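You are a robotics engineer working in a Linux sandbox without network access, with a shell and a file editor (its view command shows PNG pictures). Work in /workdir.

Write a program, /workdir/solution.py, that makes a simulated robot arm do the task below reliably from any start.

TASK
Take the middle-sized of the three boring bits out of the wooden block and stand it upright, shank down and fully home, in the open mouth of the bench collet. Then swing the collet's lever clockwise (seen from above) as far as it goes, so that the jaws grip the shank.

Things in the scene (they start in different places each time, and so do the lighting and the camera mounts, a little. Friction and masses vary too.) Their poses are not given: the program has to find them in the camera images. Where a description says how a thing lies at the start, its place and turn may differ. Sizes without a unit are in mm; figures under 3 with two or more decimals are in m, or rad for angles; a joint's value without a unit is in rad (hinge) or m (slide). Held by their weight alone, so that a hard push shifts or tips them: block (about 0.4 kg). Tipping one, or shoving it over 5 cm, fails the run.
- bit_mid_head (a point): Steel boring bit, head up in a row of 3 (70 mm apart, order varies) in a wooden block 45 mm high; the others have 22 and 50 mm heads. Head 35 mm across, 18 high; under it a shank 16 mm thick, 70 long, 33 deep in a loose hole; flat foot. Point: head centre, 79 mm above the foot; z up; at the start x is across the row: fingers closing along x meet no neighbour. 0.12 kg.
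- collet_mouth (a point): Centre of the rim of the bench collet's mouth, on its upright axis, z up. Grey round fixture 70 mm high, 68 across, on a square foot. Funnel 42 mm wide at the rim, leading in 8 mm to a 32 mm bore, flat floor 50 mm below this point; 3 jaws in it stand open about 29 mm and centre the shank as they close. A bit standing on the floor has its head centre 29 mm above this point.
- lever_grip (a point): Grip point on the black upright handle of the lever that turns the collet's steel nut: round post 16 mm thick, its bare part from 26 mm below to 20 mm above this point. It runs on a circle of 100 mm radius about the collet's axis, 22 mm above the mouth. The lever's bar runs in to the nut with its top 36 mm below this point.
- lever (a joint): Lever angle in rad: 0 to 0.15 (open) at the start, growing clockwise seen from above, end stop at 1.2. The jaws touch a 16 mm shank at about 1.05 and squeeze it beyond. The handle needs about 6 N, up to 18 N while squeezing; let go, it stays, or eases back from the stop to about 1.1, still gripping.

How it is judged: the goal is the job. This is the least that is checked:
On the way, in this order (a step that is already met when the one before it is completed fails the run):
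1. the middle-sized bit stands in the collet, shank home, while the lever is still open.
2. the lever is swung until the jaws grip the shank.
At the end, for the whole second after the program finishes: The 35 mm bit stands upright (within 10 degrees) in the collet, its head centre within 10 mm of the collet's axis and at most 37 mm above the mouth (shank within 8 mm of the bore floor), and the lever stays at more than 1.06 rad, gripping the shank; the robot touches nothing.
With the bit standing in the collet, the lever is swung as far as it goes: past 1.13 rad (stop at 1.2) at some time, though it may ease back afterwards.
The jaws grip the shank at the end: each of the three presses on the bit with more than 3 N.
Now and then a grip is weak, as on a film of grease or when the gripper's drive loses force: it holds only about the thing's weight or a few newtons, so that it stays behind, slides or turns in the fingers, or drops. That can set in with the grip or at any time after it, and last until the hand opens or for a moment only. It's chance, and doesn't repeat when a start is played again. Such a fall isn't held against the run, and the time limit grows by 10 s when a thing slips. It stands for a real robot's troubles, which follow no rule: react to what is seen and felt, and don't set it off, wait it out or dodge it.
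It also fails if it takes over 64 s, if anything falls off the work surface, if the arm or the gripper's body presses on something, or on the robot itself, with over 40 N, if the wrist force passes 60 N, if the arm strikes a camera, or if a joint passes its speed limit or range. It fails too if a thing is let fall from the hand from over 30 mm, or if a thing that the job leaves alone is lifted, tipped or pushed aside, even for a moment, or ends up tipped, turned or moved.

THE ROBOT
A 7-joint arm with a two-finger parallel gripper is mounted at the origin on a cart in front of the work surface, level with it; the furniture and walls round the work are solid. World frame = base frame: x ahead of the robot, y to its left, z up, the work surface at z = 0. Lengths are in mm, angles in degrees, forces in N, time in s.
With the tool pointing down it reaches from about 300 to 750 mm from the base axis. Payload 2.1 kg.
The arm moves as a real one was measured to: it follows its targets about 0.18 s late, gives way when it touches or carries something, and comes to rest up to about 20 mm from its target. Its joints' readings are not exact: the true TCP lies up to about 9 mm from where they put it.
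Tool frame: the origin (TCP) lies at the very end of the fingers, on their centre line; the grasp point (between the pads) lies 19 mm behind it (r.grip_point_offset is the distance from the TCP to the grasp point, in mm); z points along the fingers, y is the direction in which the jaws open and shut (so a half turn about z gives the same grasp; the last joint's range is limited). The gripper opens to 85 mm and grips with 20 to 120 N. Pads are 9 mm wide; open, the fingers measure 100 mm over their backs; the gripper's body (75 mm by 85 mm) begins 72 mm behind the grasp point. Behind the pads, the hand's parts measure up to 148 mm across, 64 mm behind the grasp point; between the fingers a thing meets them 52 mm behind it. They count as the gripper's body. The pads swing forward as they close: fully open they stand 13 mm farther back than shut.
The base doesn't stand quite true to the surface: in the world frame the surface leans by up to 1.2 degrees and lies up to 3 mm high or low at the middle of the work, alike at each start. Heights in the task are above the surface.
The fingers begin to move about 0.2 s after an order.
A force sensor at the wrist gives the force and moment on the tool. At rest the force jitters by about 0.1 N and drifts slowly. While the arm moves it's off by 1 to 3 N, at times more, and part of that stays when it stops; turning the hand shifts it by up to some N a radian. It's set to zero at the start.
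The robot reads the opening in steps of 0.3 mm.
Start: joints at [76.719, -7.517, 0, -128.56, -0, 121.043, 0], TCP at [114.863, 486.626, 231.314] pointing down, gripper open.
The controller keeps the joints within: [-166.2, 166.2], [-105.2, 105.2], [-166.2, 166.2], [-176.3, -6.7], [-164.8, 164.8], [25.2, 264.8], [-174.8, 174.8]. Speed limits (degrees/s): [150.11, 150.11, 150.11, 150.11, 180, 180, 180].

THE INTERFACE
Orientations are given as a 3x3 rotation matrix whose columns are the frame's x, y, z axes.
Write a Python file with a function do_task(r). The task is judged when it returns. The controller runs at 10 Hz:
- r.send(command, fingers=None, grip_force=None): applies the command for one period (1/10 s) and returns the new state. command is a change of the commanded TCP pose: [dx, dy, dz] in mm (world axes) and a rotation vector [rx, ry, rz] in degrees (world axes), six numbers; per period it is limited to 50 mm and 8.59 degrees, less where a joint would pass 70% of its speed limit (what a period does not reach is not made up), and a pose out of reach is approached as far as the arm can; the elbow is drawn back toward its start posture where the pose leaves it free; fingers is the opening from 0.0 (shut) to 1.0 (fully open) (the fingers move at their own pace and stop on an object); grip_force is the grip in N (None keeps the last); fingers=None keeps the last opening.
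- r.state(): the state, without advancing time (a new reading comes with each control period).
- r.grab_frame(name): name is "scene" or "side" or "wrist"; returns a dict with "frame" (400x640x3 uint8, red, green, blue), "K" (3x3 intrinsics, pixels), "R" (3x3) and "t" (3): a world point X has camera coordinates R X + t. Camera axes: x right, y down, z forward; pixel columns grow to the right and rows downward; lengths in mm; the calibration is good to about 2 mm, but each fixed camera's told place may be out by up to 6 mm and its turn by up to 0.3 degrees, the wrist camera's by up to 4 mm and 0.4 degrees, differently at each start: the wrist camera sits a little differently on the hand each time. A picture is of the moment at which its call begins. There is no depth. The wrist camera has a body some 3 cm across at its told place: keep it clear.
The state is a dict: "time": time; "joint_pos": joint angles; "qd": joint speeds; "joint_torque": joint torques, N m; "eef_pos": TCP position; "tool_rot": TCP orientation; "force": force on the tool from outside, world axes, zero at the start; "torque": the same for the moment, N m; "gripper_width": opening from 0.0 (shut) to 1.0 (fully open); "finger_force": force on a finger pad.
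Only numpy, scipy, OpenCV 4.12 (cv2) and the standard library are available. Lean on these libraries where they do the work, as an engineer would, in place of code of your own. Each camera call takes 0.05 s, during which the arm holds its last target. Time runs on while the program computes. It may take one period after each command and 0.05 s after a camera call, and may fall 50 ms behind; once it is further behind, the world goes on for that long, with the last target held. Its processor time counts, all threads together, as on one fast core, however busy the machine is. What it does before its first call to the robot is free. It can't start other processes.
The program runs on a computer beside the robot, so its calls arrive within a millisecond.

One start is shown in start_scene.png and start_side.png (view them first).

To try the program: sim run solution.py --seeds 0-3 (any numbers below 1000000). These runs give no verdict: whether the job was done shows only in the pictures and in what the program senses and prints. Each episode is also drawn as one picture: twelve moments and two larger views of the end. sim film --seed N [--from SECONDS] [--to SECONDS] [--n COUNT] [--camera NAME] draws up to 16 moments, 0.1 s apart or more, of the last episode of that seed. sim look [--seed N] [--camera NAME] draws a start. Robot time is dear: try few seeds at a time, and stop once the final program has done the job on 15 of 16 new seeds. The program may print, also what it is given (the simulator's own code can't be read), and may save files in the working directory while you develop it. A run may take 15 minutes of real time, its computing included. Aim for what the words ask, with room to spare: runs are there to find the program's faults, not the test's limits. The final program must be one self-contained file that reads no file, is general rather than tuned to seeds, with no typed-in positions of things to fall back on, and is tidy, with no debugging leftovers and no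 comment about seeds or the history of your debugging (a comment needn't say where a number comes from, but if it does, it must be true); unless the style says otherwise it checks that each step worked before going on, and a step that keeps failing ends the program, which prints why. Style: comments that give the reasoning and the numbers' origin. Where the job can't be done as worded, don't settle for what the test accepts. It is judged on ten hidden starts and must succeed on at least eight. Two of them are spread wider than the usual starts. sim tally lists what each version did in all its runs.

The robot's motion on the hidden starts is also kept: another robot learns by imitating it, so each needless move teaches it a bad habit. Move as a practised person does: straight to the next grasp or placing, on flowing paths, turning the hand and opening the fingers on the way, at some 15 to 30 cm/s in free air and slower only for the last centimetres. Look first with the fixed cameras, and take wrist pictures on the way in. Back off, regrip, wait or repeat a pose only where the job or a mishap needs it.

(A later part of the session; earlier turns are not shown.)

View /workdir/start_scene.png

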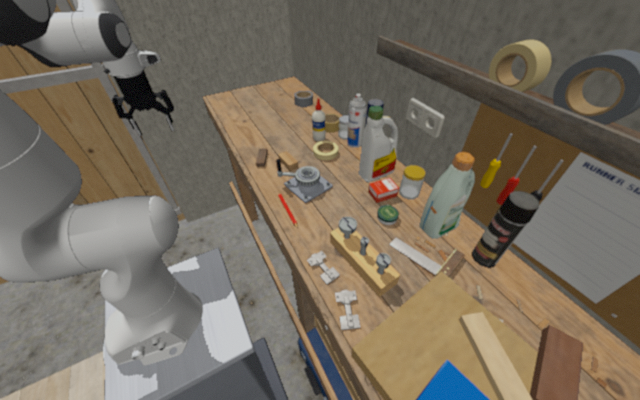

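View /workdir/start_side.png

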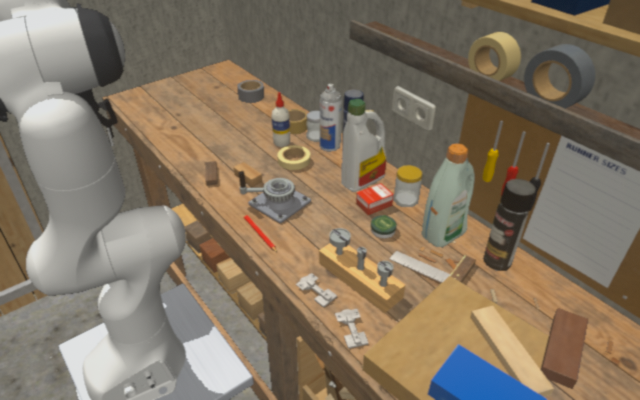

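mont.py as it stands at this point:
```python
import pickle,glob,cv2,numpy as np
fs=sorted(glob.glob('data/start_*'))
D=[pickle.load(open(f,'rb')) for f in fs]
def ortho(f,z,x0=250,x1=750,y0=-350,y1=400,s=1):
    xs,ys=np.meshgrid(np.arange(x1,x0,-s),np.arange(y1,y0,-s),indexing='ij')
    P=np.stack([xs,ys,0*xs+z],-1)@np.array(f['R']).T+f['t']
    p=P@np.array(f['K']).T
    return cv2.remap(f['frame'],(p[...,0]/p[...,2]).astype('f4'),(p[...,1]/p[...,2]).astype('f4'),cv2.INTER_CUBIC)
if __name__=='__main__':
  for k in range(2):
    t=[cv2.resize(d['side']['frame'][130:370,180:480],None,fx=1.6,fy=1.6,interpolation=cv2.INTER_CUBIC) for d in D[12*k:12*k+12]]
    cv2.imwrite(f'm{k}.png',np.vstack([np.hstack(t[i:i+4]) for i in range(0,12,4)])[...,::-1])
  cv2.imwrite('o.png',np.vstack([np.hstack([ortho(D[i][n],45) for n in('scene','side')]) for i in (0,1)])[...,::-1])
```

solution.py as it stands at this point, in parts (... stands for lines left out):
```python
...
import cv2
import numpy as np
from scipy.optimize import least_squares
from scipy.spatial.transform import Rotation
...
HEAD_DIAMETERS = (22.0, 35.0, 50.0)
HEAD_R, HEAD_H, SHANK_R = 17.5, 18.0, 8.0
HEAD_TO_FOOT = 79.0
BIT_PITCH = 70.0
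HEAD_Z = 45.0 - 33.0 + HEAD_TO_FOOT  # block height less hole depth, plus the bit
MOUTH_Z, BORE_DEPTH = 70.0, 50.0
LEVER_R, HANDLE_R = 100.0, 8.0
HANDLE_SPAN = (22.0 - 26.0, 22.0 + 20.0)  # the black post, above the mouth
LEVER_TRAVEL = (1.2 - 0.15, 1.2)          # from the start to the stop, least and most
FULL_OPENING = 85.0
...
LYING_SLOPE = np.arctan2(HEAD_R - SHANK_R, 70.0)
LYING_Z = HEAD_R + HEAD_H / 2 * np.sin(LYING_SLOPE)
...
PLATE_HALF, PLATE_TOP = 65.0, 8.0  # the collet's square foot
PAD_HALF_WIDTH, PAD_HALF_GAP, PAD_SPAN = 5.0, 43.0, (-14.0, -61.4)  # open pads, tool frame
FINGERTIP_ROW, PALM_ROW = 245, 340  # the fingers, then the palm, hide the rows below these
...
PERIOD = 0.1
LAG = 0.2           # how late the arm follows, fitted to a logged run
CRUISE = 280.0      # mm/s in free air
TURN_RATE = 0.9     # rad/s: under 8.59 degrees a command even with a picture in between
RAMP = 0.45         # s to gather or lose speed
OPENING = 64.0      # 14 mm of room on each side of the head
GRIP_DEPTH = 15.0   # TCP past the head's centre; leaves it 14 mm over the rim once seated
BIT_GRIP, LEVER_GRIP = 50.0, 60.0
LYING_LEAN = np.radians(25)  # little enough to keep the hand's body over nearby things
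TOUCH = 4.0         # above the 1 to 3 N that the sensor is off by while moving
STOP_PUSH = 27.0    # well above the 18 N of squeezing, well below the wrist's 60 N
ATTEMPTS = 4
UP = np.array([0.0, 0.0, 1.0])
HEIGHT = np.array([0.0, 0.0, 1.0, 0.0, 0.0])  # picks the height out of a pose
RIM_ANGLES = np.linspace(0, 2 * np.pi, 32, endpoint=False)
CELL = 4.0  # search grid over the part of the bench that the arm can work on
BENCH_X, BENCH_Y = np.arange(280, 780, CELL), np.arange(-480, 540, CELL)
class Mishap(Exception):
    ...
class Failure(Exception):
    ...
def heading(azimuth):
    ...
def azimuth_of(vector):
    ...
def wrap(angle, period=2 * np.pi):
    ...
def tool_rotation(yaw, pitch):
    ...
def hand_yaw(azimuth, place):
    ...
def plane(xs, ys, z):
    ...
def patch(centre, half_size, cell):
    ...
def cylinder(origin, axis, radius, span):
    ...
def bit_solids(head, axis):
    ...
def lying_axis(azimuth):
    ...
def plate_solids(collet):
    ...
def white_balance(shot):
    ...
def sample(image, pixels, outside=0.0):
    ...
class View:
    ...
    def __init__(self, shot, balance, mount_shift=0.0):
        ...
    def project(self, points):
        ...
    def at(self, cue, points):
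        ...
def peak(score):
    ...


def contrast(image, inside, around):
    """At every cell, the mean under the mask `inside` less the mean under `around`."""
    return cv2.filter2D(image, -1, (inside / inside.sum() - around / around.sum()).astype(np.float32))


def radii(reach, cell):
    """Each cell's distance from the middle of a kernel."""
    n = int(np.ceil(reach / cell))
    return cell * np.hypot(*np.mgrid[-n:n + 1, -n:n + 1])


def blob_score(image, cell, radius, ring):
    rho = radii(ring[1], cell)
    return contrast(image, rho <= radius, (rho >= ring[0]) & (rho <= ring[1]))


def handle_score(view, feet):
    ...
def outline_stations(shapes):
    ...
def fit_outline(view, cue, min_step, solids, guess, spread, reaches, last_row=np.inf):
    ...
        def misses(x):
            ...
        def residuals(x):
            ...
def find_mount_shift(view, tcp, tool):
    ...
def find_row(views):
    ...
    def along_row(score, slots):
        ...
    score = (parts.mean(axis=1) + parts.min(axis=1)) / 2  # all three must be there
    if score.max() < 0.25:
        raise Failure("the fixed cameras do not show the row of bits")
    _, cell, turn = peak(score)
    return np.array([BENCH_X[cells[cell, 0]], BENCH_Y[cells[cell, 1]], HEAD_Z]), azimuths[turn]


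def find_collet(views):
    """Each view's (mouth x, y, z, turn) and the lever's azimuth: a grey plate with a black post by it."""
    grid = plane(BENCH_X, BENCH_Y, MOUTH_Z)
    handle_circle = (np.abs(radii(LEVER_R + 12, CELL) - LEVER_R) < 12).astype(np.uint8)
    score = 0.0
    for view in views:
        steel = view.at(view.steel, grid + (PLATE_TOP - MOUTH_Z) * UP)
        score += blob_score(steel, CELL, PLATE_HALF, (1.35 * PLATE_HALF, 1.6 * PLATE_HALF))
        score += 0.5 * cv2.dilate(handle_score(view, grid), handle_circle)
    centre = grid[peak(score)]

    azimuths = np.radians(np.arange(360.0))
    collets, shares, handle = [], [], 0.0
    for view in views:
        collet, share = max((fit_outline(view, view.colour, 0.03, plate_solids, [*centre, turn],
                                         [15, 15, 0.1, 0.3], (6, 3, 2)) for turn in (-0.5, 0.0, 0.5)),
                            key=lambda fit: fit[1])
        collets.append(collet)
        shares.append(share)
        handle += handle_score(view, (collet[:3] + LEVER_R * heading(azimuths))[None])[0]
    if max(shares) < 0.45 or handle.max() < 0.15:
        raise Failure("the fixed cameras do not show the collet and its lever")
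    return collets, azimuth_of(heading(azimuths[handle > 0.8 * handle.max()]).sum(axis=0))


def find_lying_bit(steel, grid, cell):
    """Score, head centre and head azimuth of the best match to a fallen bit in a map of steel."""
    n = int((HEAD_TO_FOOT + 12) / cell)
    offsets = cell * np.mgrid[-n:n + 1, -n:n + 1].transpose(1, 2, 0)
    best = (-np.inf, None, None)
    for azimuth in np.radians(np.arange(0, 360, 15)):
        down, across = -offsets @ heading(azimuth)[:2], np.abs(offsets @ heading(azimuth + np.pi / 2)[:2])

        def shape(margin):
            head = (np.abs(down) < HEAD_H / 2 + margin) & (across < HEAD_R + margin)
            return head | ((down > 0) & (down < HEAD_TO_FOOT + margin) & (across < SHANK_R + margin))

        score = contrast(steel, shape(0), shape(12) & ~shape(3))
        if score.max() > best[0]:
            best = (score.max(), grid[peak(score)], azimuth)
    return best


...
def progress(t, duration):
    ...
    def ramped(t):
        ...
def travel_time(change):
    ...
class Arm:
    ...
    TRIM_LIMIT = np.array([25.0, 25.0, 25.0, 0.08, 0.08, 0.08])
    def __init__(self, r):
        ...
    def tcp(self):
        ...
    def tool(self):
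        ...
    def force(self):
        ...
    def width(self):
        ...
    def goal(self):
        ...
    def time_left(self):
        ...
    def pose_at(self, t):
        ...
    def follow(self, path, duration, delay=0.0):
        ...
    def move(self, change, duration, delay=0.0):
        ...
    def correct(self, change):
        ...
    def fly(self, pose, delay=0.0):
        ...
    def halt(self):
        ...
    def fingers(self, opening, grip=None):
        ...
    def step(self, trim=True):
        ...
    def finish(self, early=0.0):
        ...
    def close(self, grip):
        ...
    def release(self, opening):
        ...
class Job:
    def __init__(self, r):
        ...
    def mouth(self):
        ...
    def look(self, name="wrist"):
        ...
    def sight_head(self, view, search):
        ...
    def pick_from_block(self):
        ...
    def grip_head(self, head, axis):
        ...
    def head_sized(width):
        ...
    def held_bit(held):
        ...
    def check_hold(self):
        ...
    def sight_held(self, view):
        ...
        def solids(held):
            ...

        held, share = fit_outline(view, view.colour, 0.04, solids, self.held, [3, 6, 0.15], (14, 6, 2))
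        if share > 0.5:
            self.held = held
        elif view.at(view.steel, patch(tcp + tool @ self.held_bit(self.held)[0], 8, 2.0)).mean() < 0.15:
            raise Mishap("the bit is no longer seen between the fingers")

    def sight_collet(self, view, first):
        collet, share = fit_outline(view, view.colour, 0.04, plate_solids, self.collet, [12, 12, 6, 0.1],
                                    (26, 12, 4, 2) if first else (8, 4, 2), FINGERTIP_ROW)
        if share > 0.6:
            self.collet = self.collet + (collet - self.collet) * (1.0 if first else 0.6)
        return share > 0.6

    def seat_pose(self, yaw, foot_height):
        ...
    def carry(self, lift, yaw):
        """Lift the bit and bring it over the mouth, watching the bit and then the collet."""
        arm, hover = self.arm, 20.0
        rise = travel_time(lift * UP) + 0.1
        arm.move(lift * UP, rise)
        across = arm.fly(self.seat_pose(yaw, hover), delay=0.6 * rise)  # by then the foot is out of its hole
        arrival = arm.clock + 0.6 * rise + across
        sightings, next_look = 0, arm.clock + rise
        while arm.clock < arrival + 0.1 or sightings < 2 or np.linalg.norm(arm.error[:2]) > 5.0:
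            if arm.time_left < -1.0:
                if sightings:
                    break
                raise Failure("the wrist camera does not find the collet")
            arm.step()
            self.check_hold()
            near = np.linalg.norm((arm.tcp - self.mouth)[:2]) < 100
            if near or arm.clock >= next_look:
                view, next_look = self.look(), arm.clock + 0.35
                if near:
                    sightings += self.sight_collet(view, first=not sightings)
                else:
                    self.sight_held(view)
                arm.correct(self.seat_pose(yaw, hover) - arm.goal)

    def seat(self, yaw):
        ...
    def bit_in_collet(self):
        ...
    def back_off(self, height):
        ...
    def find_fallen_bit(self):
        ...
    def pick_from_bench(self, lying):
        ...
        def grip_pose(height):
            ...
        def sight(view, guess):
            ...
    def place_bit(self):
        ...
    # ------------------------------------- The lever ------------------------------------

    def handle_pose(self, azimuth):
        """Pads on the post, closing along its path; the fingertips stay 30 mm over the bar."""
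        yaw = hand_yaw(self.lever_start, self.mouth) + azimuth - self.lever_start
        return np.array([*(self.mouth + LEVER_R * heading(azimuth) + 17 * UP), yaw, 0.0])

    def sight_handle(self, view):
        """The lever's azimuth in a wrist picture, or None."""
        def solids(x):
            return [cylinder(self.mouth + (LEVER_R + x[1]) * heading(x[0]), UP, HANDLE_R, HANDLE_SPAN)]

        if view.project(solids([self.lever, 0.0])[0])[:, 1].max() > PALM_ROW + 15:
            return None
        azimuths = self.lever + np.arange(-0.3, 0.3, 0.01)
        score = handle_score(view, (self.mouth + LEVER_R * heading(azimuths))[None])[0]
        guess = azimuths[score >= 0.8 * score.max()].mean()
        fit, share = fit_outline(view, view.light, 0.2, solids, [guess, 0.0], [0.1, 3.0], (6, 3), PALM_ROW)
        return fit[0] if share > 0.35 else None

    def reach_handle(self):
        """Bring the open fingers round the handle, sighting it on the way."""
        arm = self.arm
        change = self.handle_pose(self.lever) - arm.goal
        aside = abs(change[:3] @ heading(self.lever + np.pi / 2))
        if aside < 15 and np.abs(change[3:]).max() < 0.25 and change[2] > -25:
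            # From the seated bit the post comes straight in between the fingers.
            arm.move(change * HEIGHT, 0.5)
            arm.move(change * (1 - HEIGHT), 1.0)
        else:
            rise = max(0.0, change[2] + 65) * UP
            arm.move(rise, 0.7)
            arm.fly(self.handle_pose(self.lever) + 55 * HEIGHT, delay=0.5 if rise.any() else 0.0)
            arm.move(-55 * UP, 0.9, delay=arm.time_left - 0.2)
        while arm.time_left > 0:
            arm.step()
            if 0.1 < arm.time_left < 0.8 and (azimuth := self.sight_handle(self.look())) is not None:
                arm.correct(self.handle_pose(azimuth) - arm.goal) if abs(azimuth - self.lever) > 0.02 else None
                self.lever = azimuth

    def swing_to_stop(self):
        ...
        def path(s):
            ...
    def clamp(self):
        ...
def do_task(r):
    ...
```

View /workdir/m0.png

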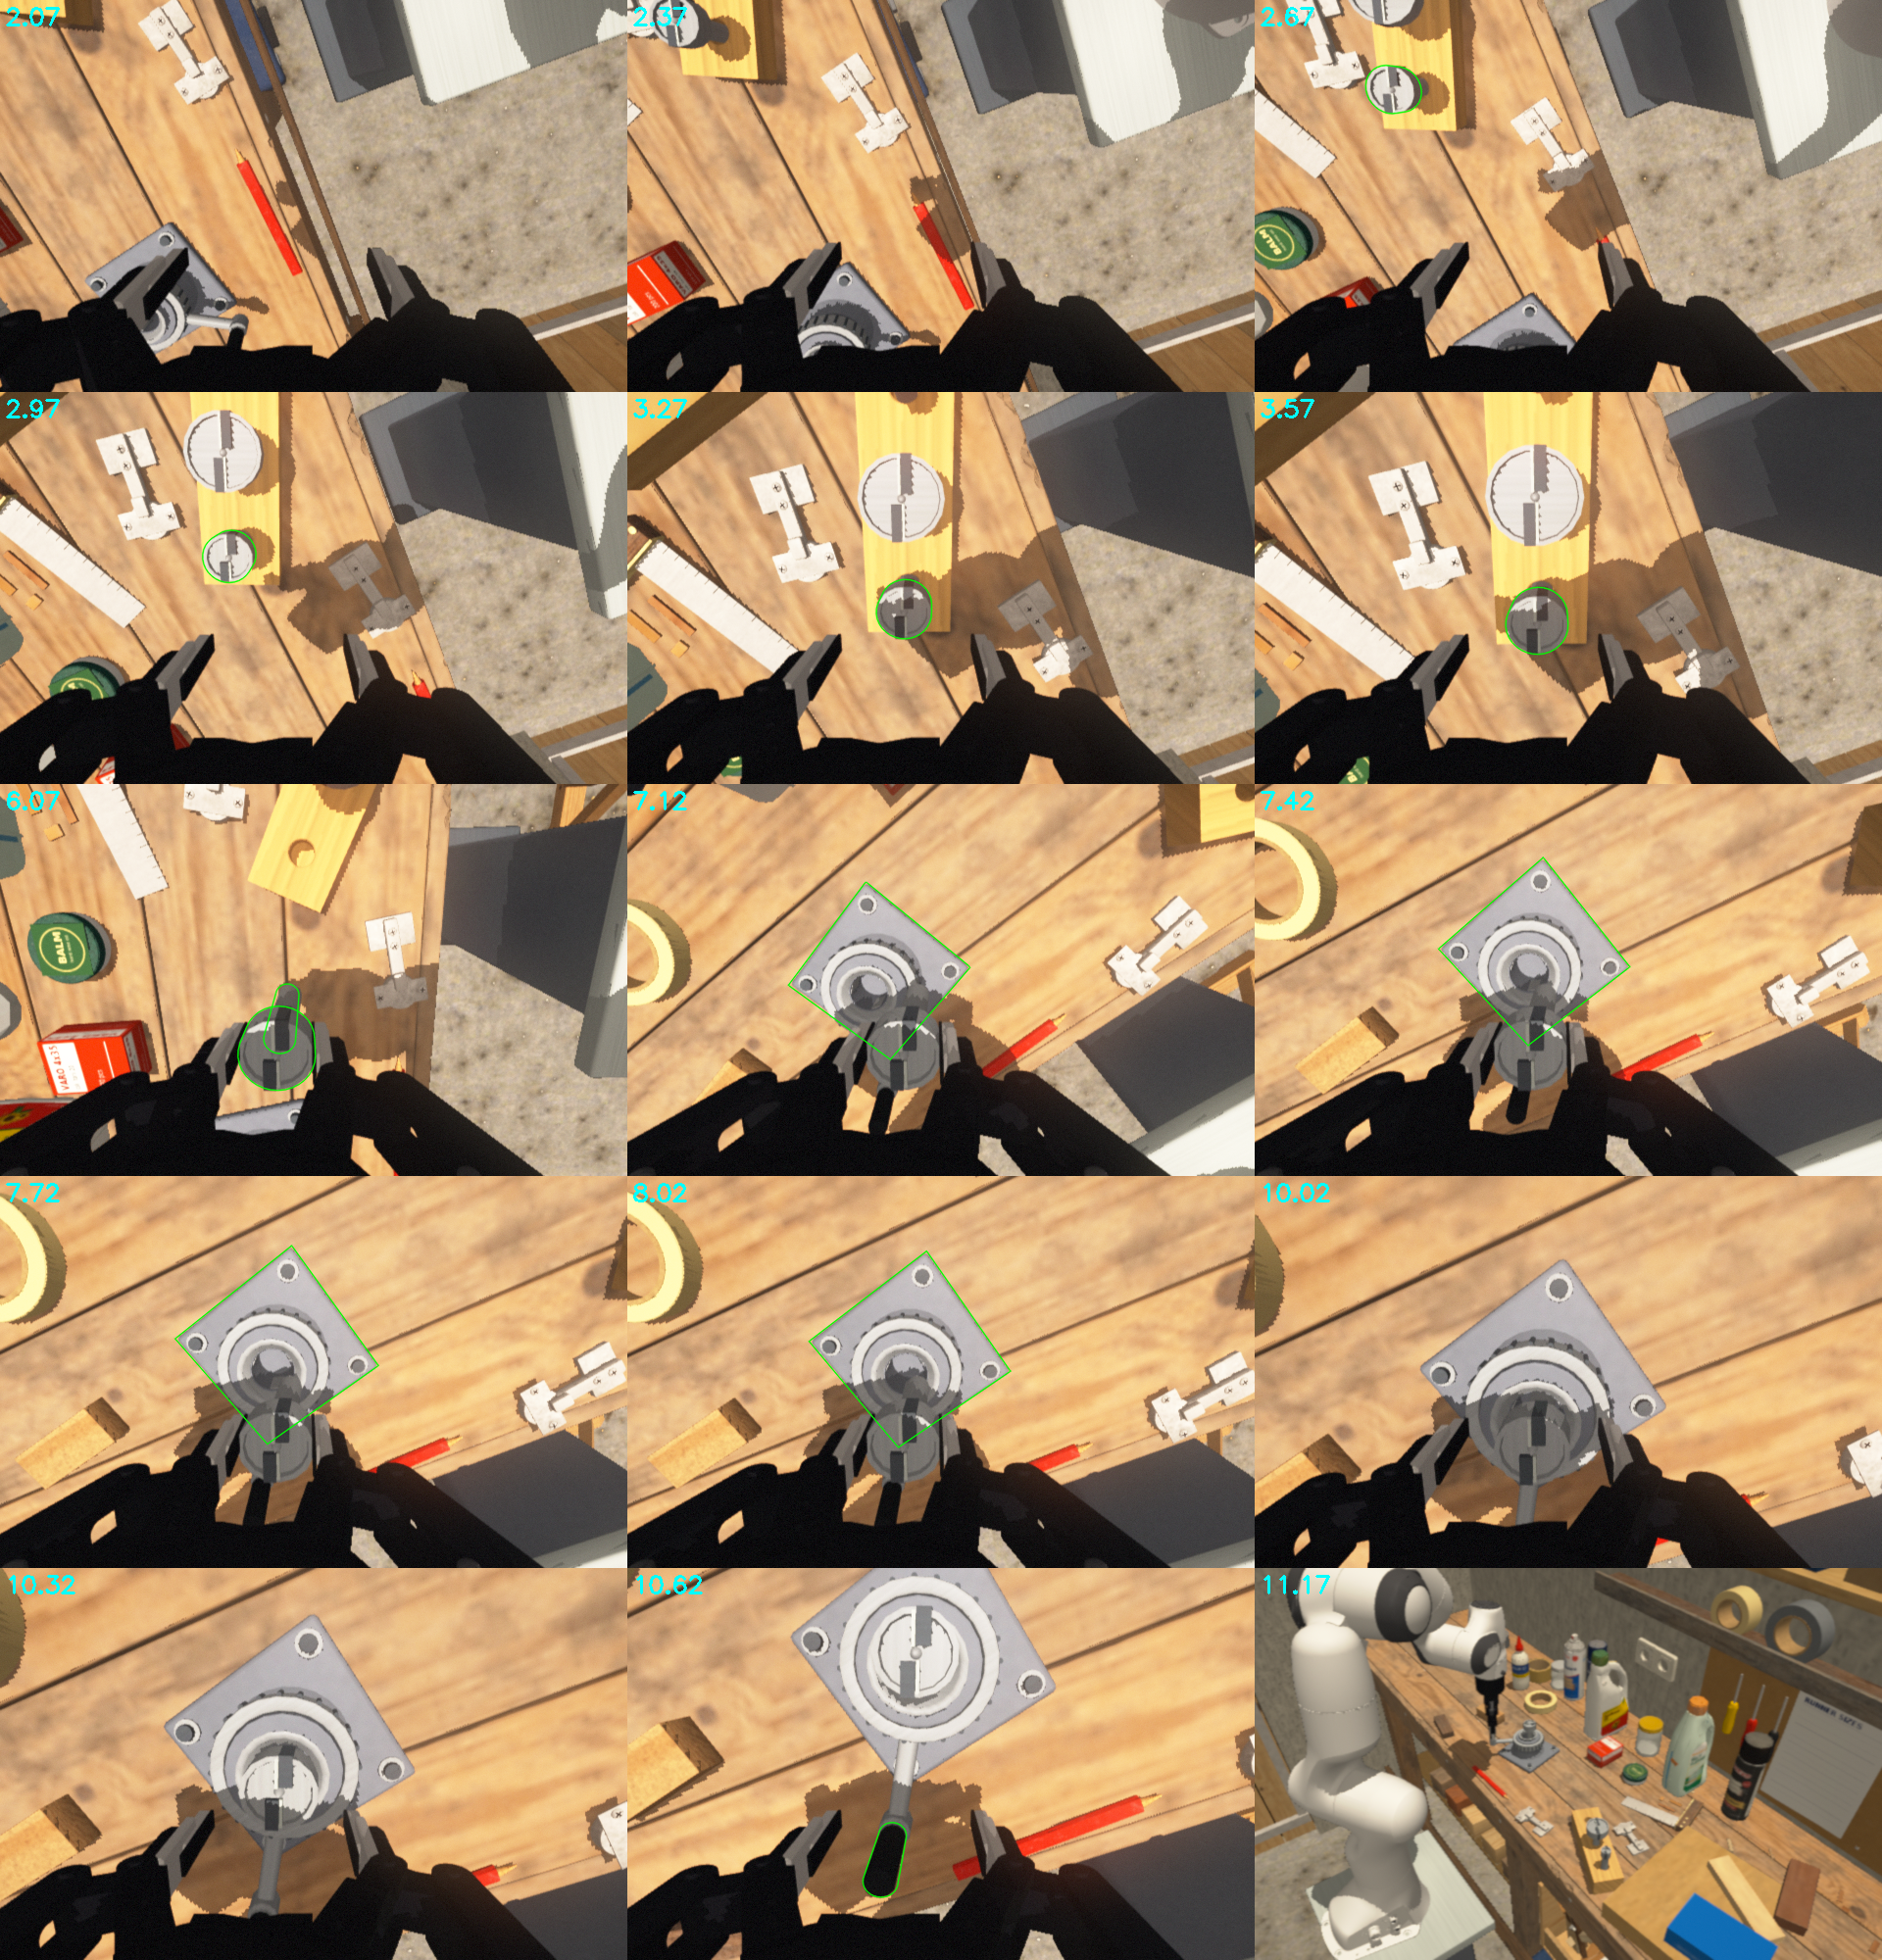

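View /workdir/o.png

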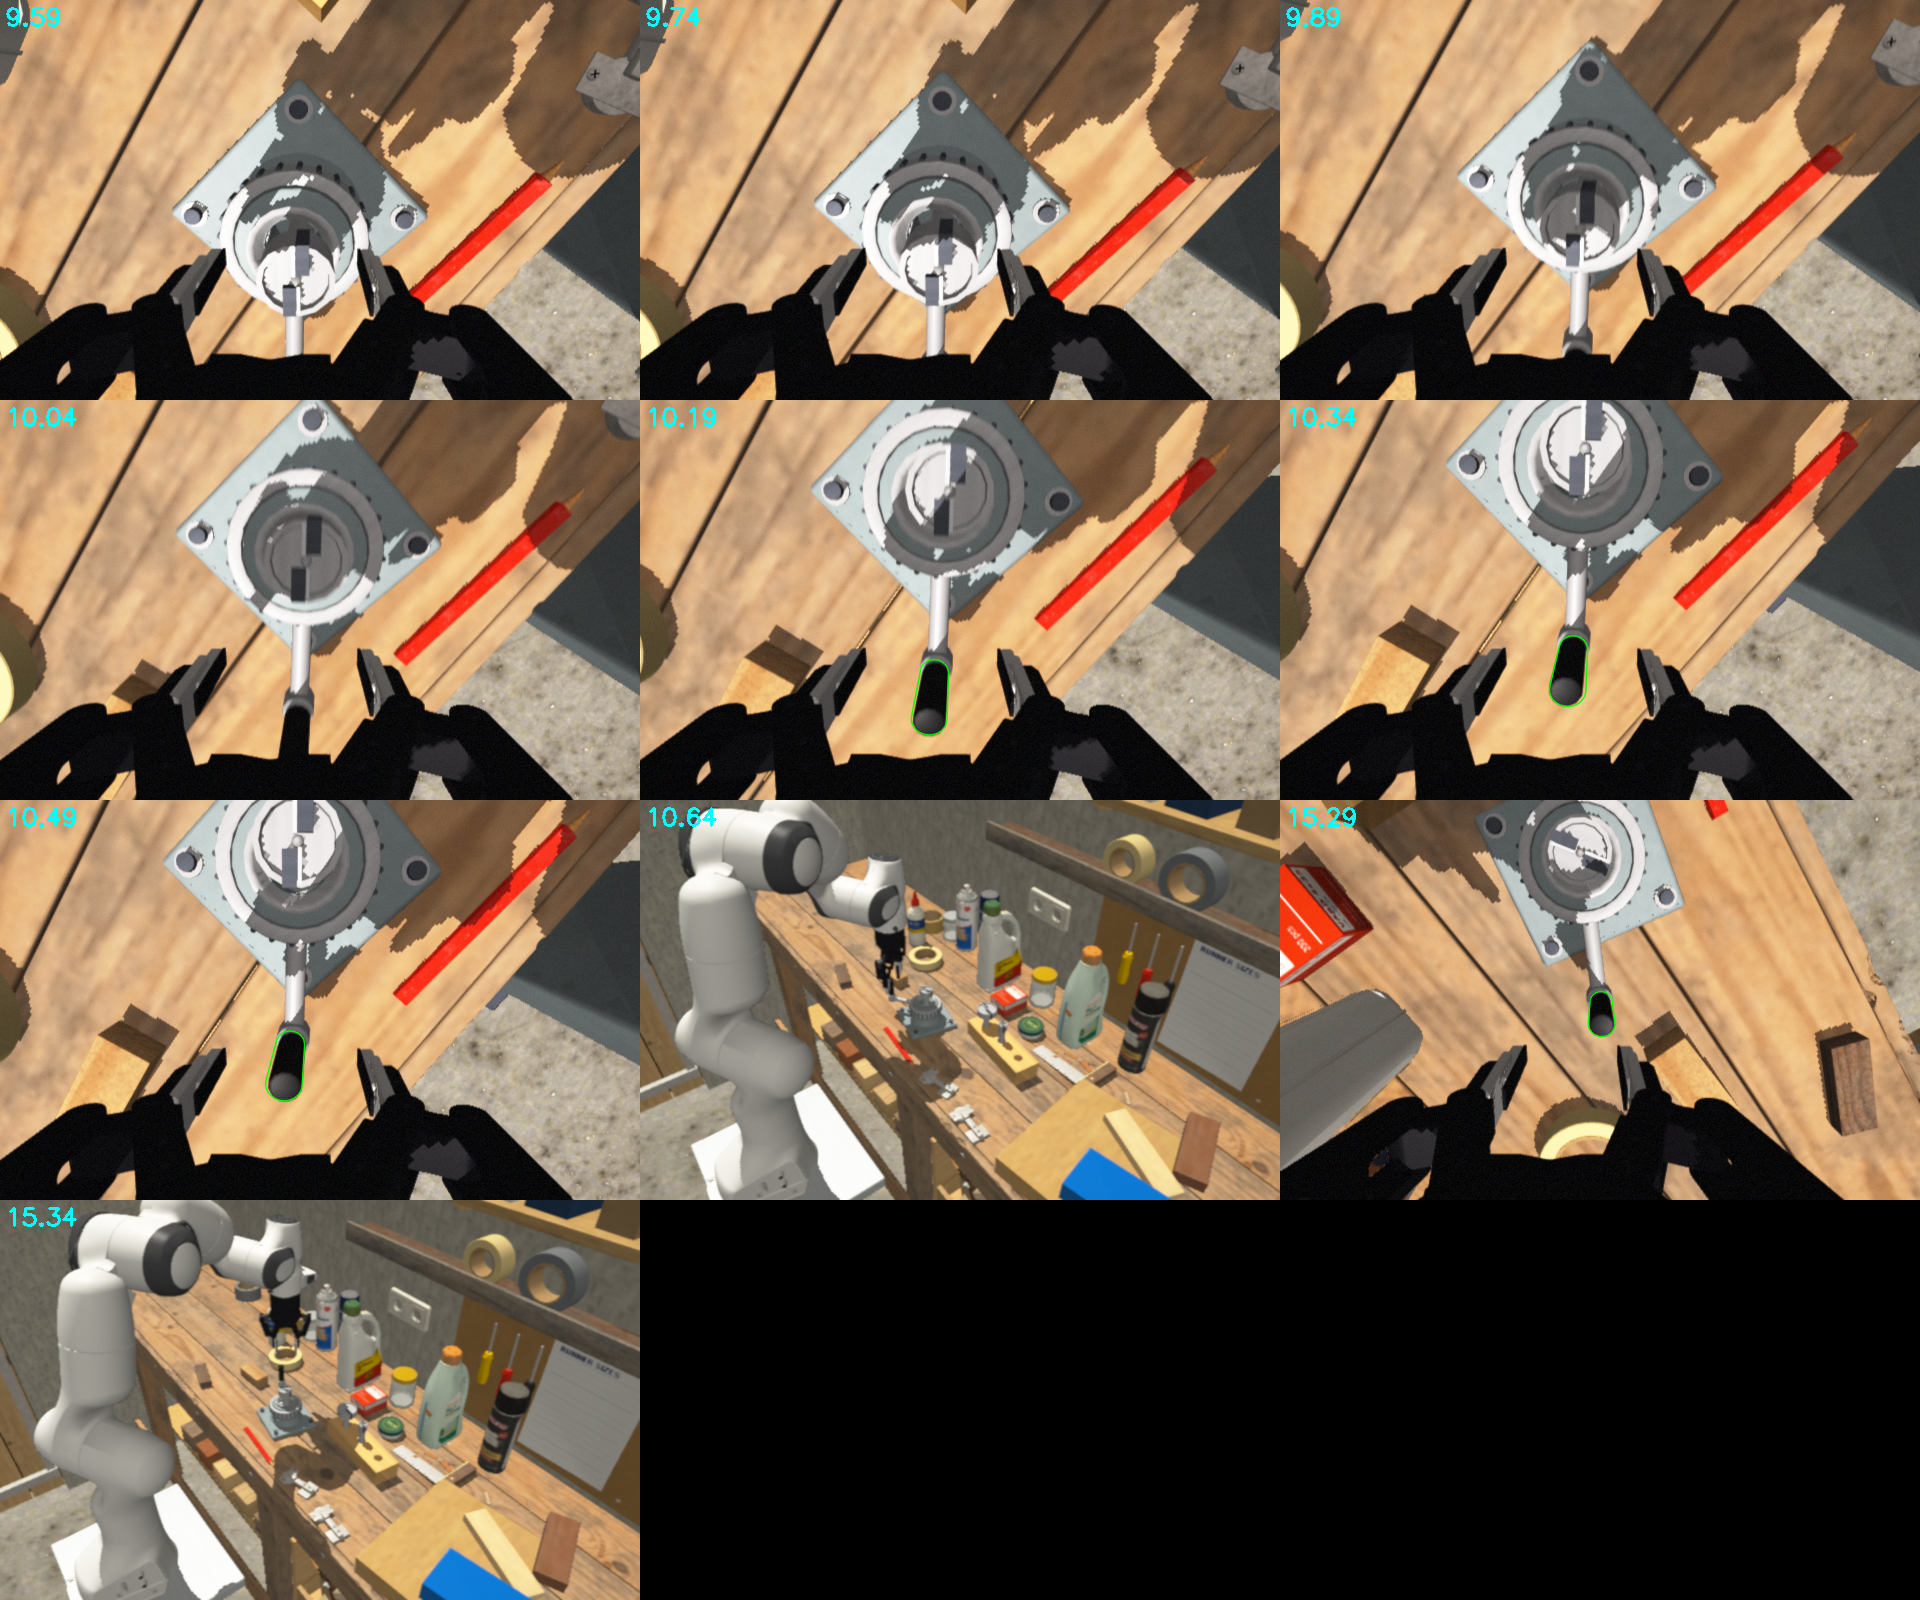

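```bash
cd /workdir; python3 - <<'E'
s=open('solution.py').read()
a=s.index("    azimuths = np.radians(np.arange(360.0))");b=s.index("        collets.append")
s=s[:a]+'''    azimuths = np.radians(np.arange(360.0))
    collets, shares, handle = [], [], 0.0
    for view in views:
        collet, share = fit_outline(view, view.colour, 0.03, plate_solids, match_plate(view, centre),
                                    [8, 8, 0.1, 0.15], (4, 2))
'''+s[b:]
a=s.index("def find_collet(")
s=s[:a]+'''def match_plate(view, mouth):
    """The (mouth x, y, z, turn) within 3 cm of `mouth` whose square foot fits the picture best."""
    grid = patch(mouth, 140, CELL)
    steel = view.at(view.steel, grid + (PLATE_TOP - MOUTH_Z) * UP)
    near = np.linalg.norm(grid - mouth, axis=2) < 30
    turns, scores = np.radians(np.arange(-45, 45, 6)), []
    for turn in turns:
        size = np.maximum(*np.abs(kernel_axes(1.5 * PLATE_HALF + 12, CELL, turn))) - PLATE_HALF
        scores.append(near * contrast(steel, (size <= 0) & (size > -12), (size > 0) & (size < 12)))
    turn, *cell = peak(np.array(scores))
    return np.append(grid[tuple(cell)], turns[turn])


'''+s[a:]
a=s.index("def radii(");b=s.index("def blob_score")
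s=s[:a]+'''def kernel_axes(reach, cell, azimuth=0.0):
    """Each kernel cell's offset from the middle, along and across an azimuth."""
    n = int(np.ceil(reach / cell))
    x, y = cell * np.mgrid[-n:n + 1, -n:n + 1]
    return x * np.cos(azimuth) + y * np.sin(azimuth), y * np.cos(azimuth) - x * np.sin(azimuth)


'''+s[b:]
s=s.replace("rho = radii(ring[1], cell)","rho = np.hypot(*kernel_axes(ring[1], cell))").replace("radii(LEVER_R + 12, CELL)","np.hypot(*kernel_axes(LEVER_R + 12, CELL))")
s=s.replace('''    n = int((HEAD_TO_FOOT + 12) / cell)
    offsets = cell * np.mgrid[-n:n + 1, -n:n + 1].transpose(1, 2, 0)
''','').replace('''-offsets @ heading(azimuth)[:2], np.abs(offsets @ heading(azimuth + np.pi / 2)[:2])
''','''kernel_axes(HEAD_TO_FOOT + 12, cell, azimuth + np.pi)
        across = np.abs(across)
''')
open('solution.py','w').write(s)
E
cat > t4.py <<'E'
from solution import *
from mont import D
import time,pickle,glob
np.set_printoptions(precision=1,suppress=True,linewidth=200)
for d in D:
    t=time.time();vs=[View(d[n],white_balance(d[n])) for n in('side','scene')]
    h,a=find_row(vs);c,l=find_collet(vs);print(h,c[0]*[1,1,1,57.3],(c[1]-c[0])*[1,1,1,57.3],'%.1f %.2f'%(np.degrees(l-c[0][3]),time.time()-t))
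E
cat > lev.py <<'E'
from solution import *
import pickle,glob,os,sys
np.set_printoptions(precision=1,suppress=True,linewidth=200)
for f in sorted(glob.glob('logs/*'),key=os.path.getmtime)[-int(sys.argv[1]):]:
    log,fr,fits=pickle.load(open(f,'rb'));b=white_balance(fr[2][1]);out=[]
    cs=[x for _,w,x,q,_ in fits if w=='sight_collet']
    for k,w,x,q,_ in fits:
        if w=='sight_handle' and cs:
            v=View(fr[k][1],b);c,q=fit_outline(v,v.colour,.04,plate_solids,cs[-1],[8,8,6,.1],(12,6,2,2),245)
            h,q2=fit_outline(v,v.light,.2,lambda x:[cylinder(c[:3]+(100+x[1])*heading(x[0]),UP,8,HANDLE_SPAN)],[x[0],0],[.1,3],(10,5,3),340)
            out.append('%.1fs %.1f(r%+.1f)'%(fr[k][2]['time'],np.degrees(h[0]-c[3]),h[1]))
    print(f,*out)
E
python3 t4.py; python3 lev.py 2
```

```text
[464. -84.  91.] [517.  247.1  70.   13. ] [1.8 5.7 0.  0.4] 140.0 0.12
[516. -60.  91.] [536.8 243.3  70.  -13.7] [ 7.7  5.9 -0.   0.1] 136.2 0.11
[568. -88.  91.] [498.2 201.2  70.  -11.8] [-8.1 -5.2 -0.  -0.6] 136.8 0.11
[512. -52.  91.] [536.8 191.5  70.    2.7] [-2.1  4.1 -0.   0.1] 135.8 0.10
[ 544. -204.   91.] [479.8 250.3  70.  -12.1] [-0.3  4.8  0.   0.3] 139.1 0.11
[ 512. -196.   91.] [473.5 155.2  70.   -6.1] [ 0.5 -4.1 -0.   0.7] 139.6 0.10
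[ 552. -136.   91.] [497.8 238.5  70.   -3.1] [-4.5 -0.7 -0.  -0.1] 132.6 0.11
[492. -76.  91.] [590.8 255.6  70.   -7.4] [ 1.8 -4.1 -0.  -0.7] 139.9 0.10
[ 576. -136.   91.] [487.1 272.4  70.    7.9] [ 4.7  8.8 -0.   0.4] 137.1 0.10
[560. -56.  91.] [519.5 180.9  70.    8.3] [5.2 0.9 0.  0.1] 138.7 0.11
[524.  64.  91.] [600.1 250.4  70.   -6.3] [ 5.5 -3.8  0.  -0.5] 140.3 0.10
[504.  -8.  91.] [457.5 269.9  70.  -13. ] [-10.  -11.6   0.   -0.8] 131.5 0.10
[444.  56.  91.] [449.7 318.6  70.   -7.3] [ 7.4 -5.  -0.  -0.1] 133.3 0.10
[516. -48.  91.] [578.9 270.3  70.   -7. ] [ 2.7  2.  -0.   0.1] 133.0 0.10
[ 516. -196.   91.] [508.  206.7  70.   10.6] [ 2.6  9.  -0.   0.1] 133.4 0.11
[ 556. -180.   91.] [450.8 139.5  70.    1.5] [ 3.6 -1.2  0.   0.1] 136.0 0.10
[608.  60.  91.] [455.  115.2  70.  -13.6] [ 0.3  4.6 -0.  -0.3] 131.6 0.10
[572.  40.  91.] [462.3 211.9  70.   -3.5] [ 6.3  9.1  0.  -0. ] 140.5 0.09
[ 600. -172.   91.] [557.6 178.9  70.  -11.9] [  2.5 -10.5  -0.   -0. ] 134.9 0.10
[544. -92.  91.] [502.5 237.9  70.  -12.6] [-8.6 -3.   0.   0.1] 132.1 0.10
[ 544. -120.   91.] [494.1 287.9  70.   -0.8] [ 1.   2.3  0.  -0.8] 133.3 0.10
[444.   4.  91.] [464.  263.3  70.  -12. ] [12.4 15.1  0.  -0.2] 132.5 0.10
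[ 604. -140.   91.] [463.9 226.   70.    4.5] [-3.4 -2.9 -0.  -0. ] 138.0 0.10
[536.  76.  91.] [524.8 257.   70.  -11.6] [ 4.1  3.   0.  -0.2] 135.6 0.10
logs/3330_2973.pkl 10.6s 135.1(r-1.5) 10.8s 135.3(r-0.7) 10.9s 135.4(r-0.6)
logs/3284_3382.pkl 10.2s 133.4(r-1.7) 10.3s 133.5(r-0.9) 10.5s 134.3(r-0.1) 15.3s 74.8(r-0.3)
```

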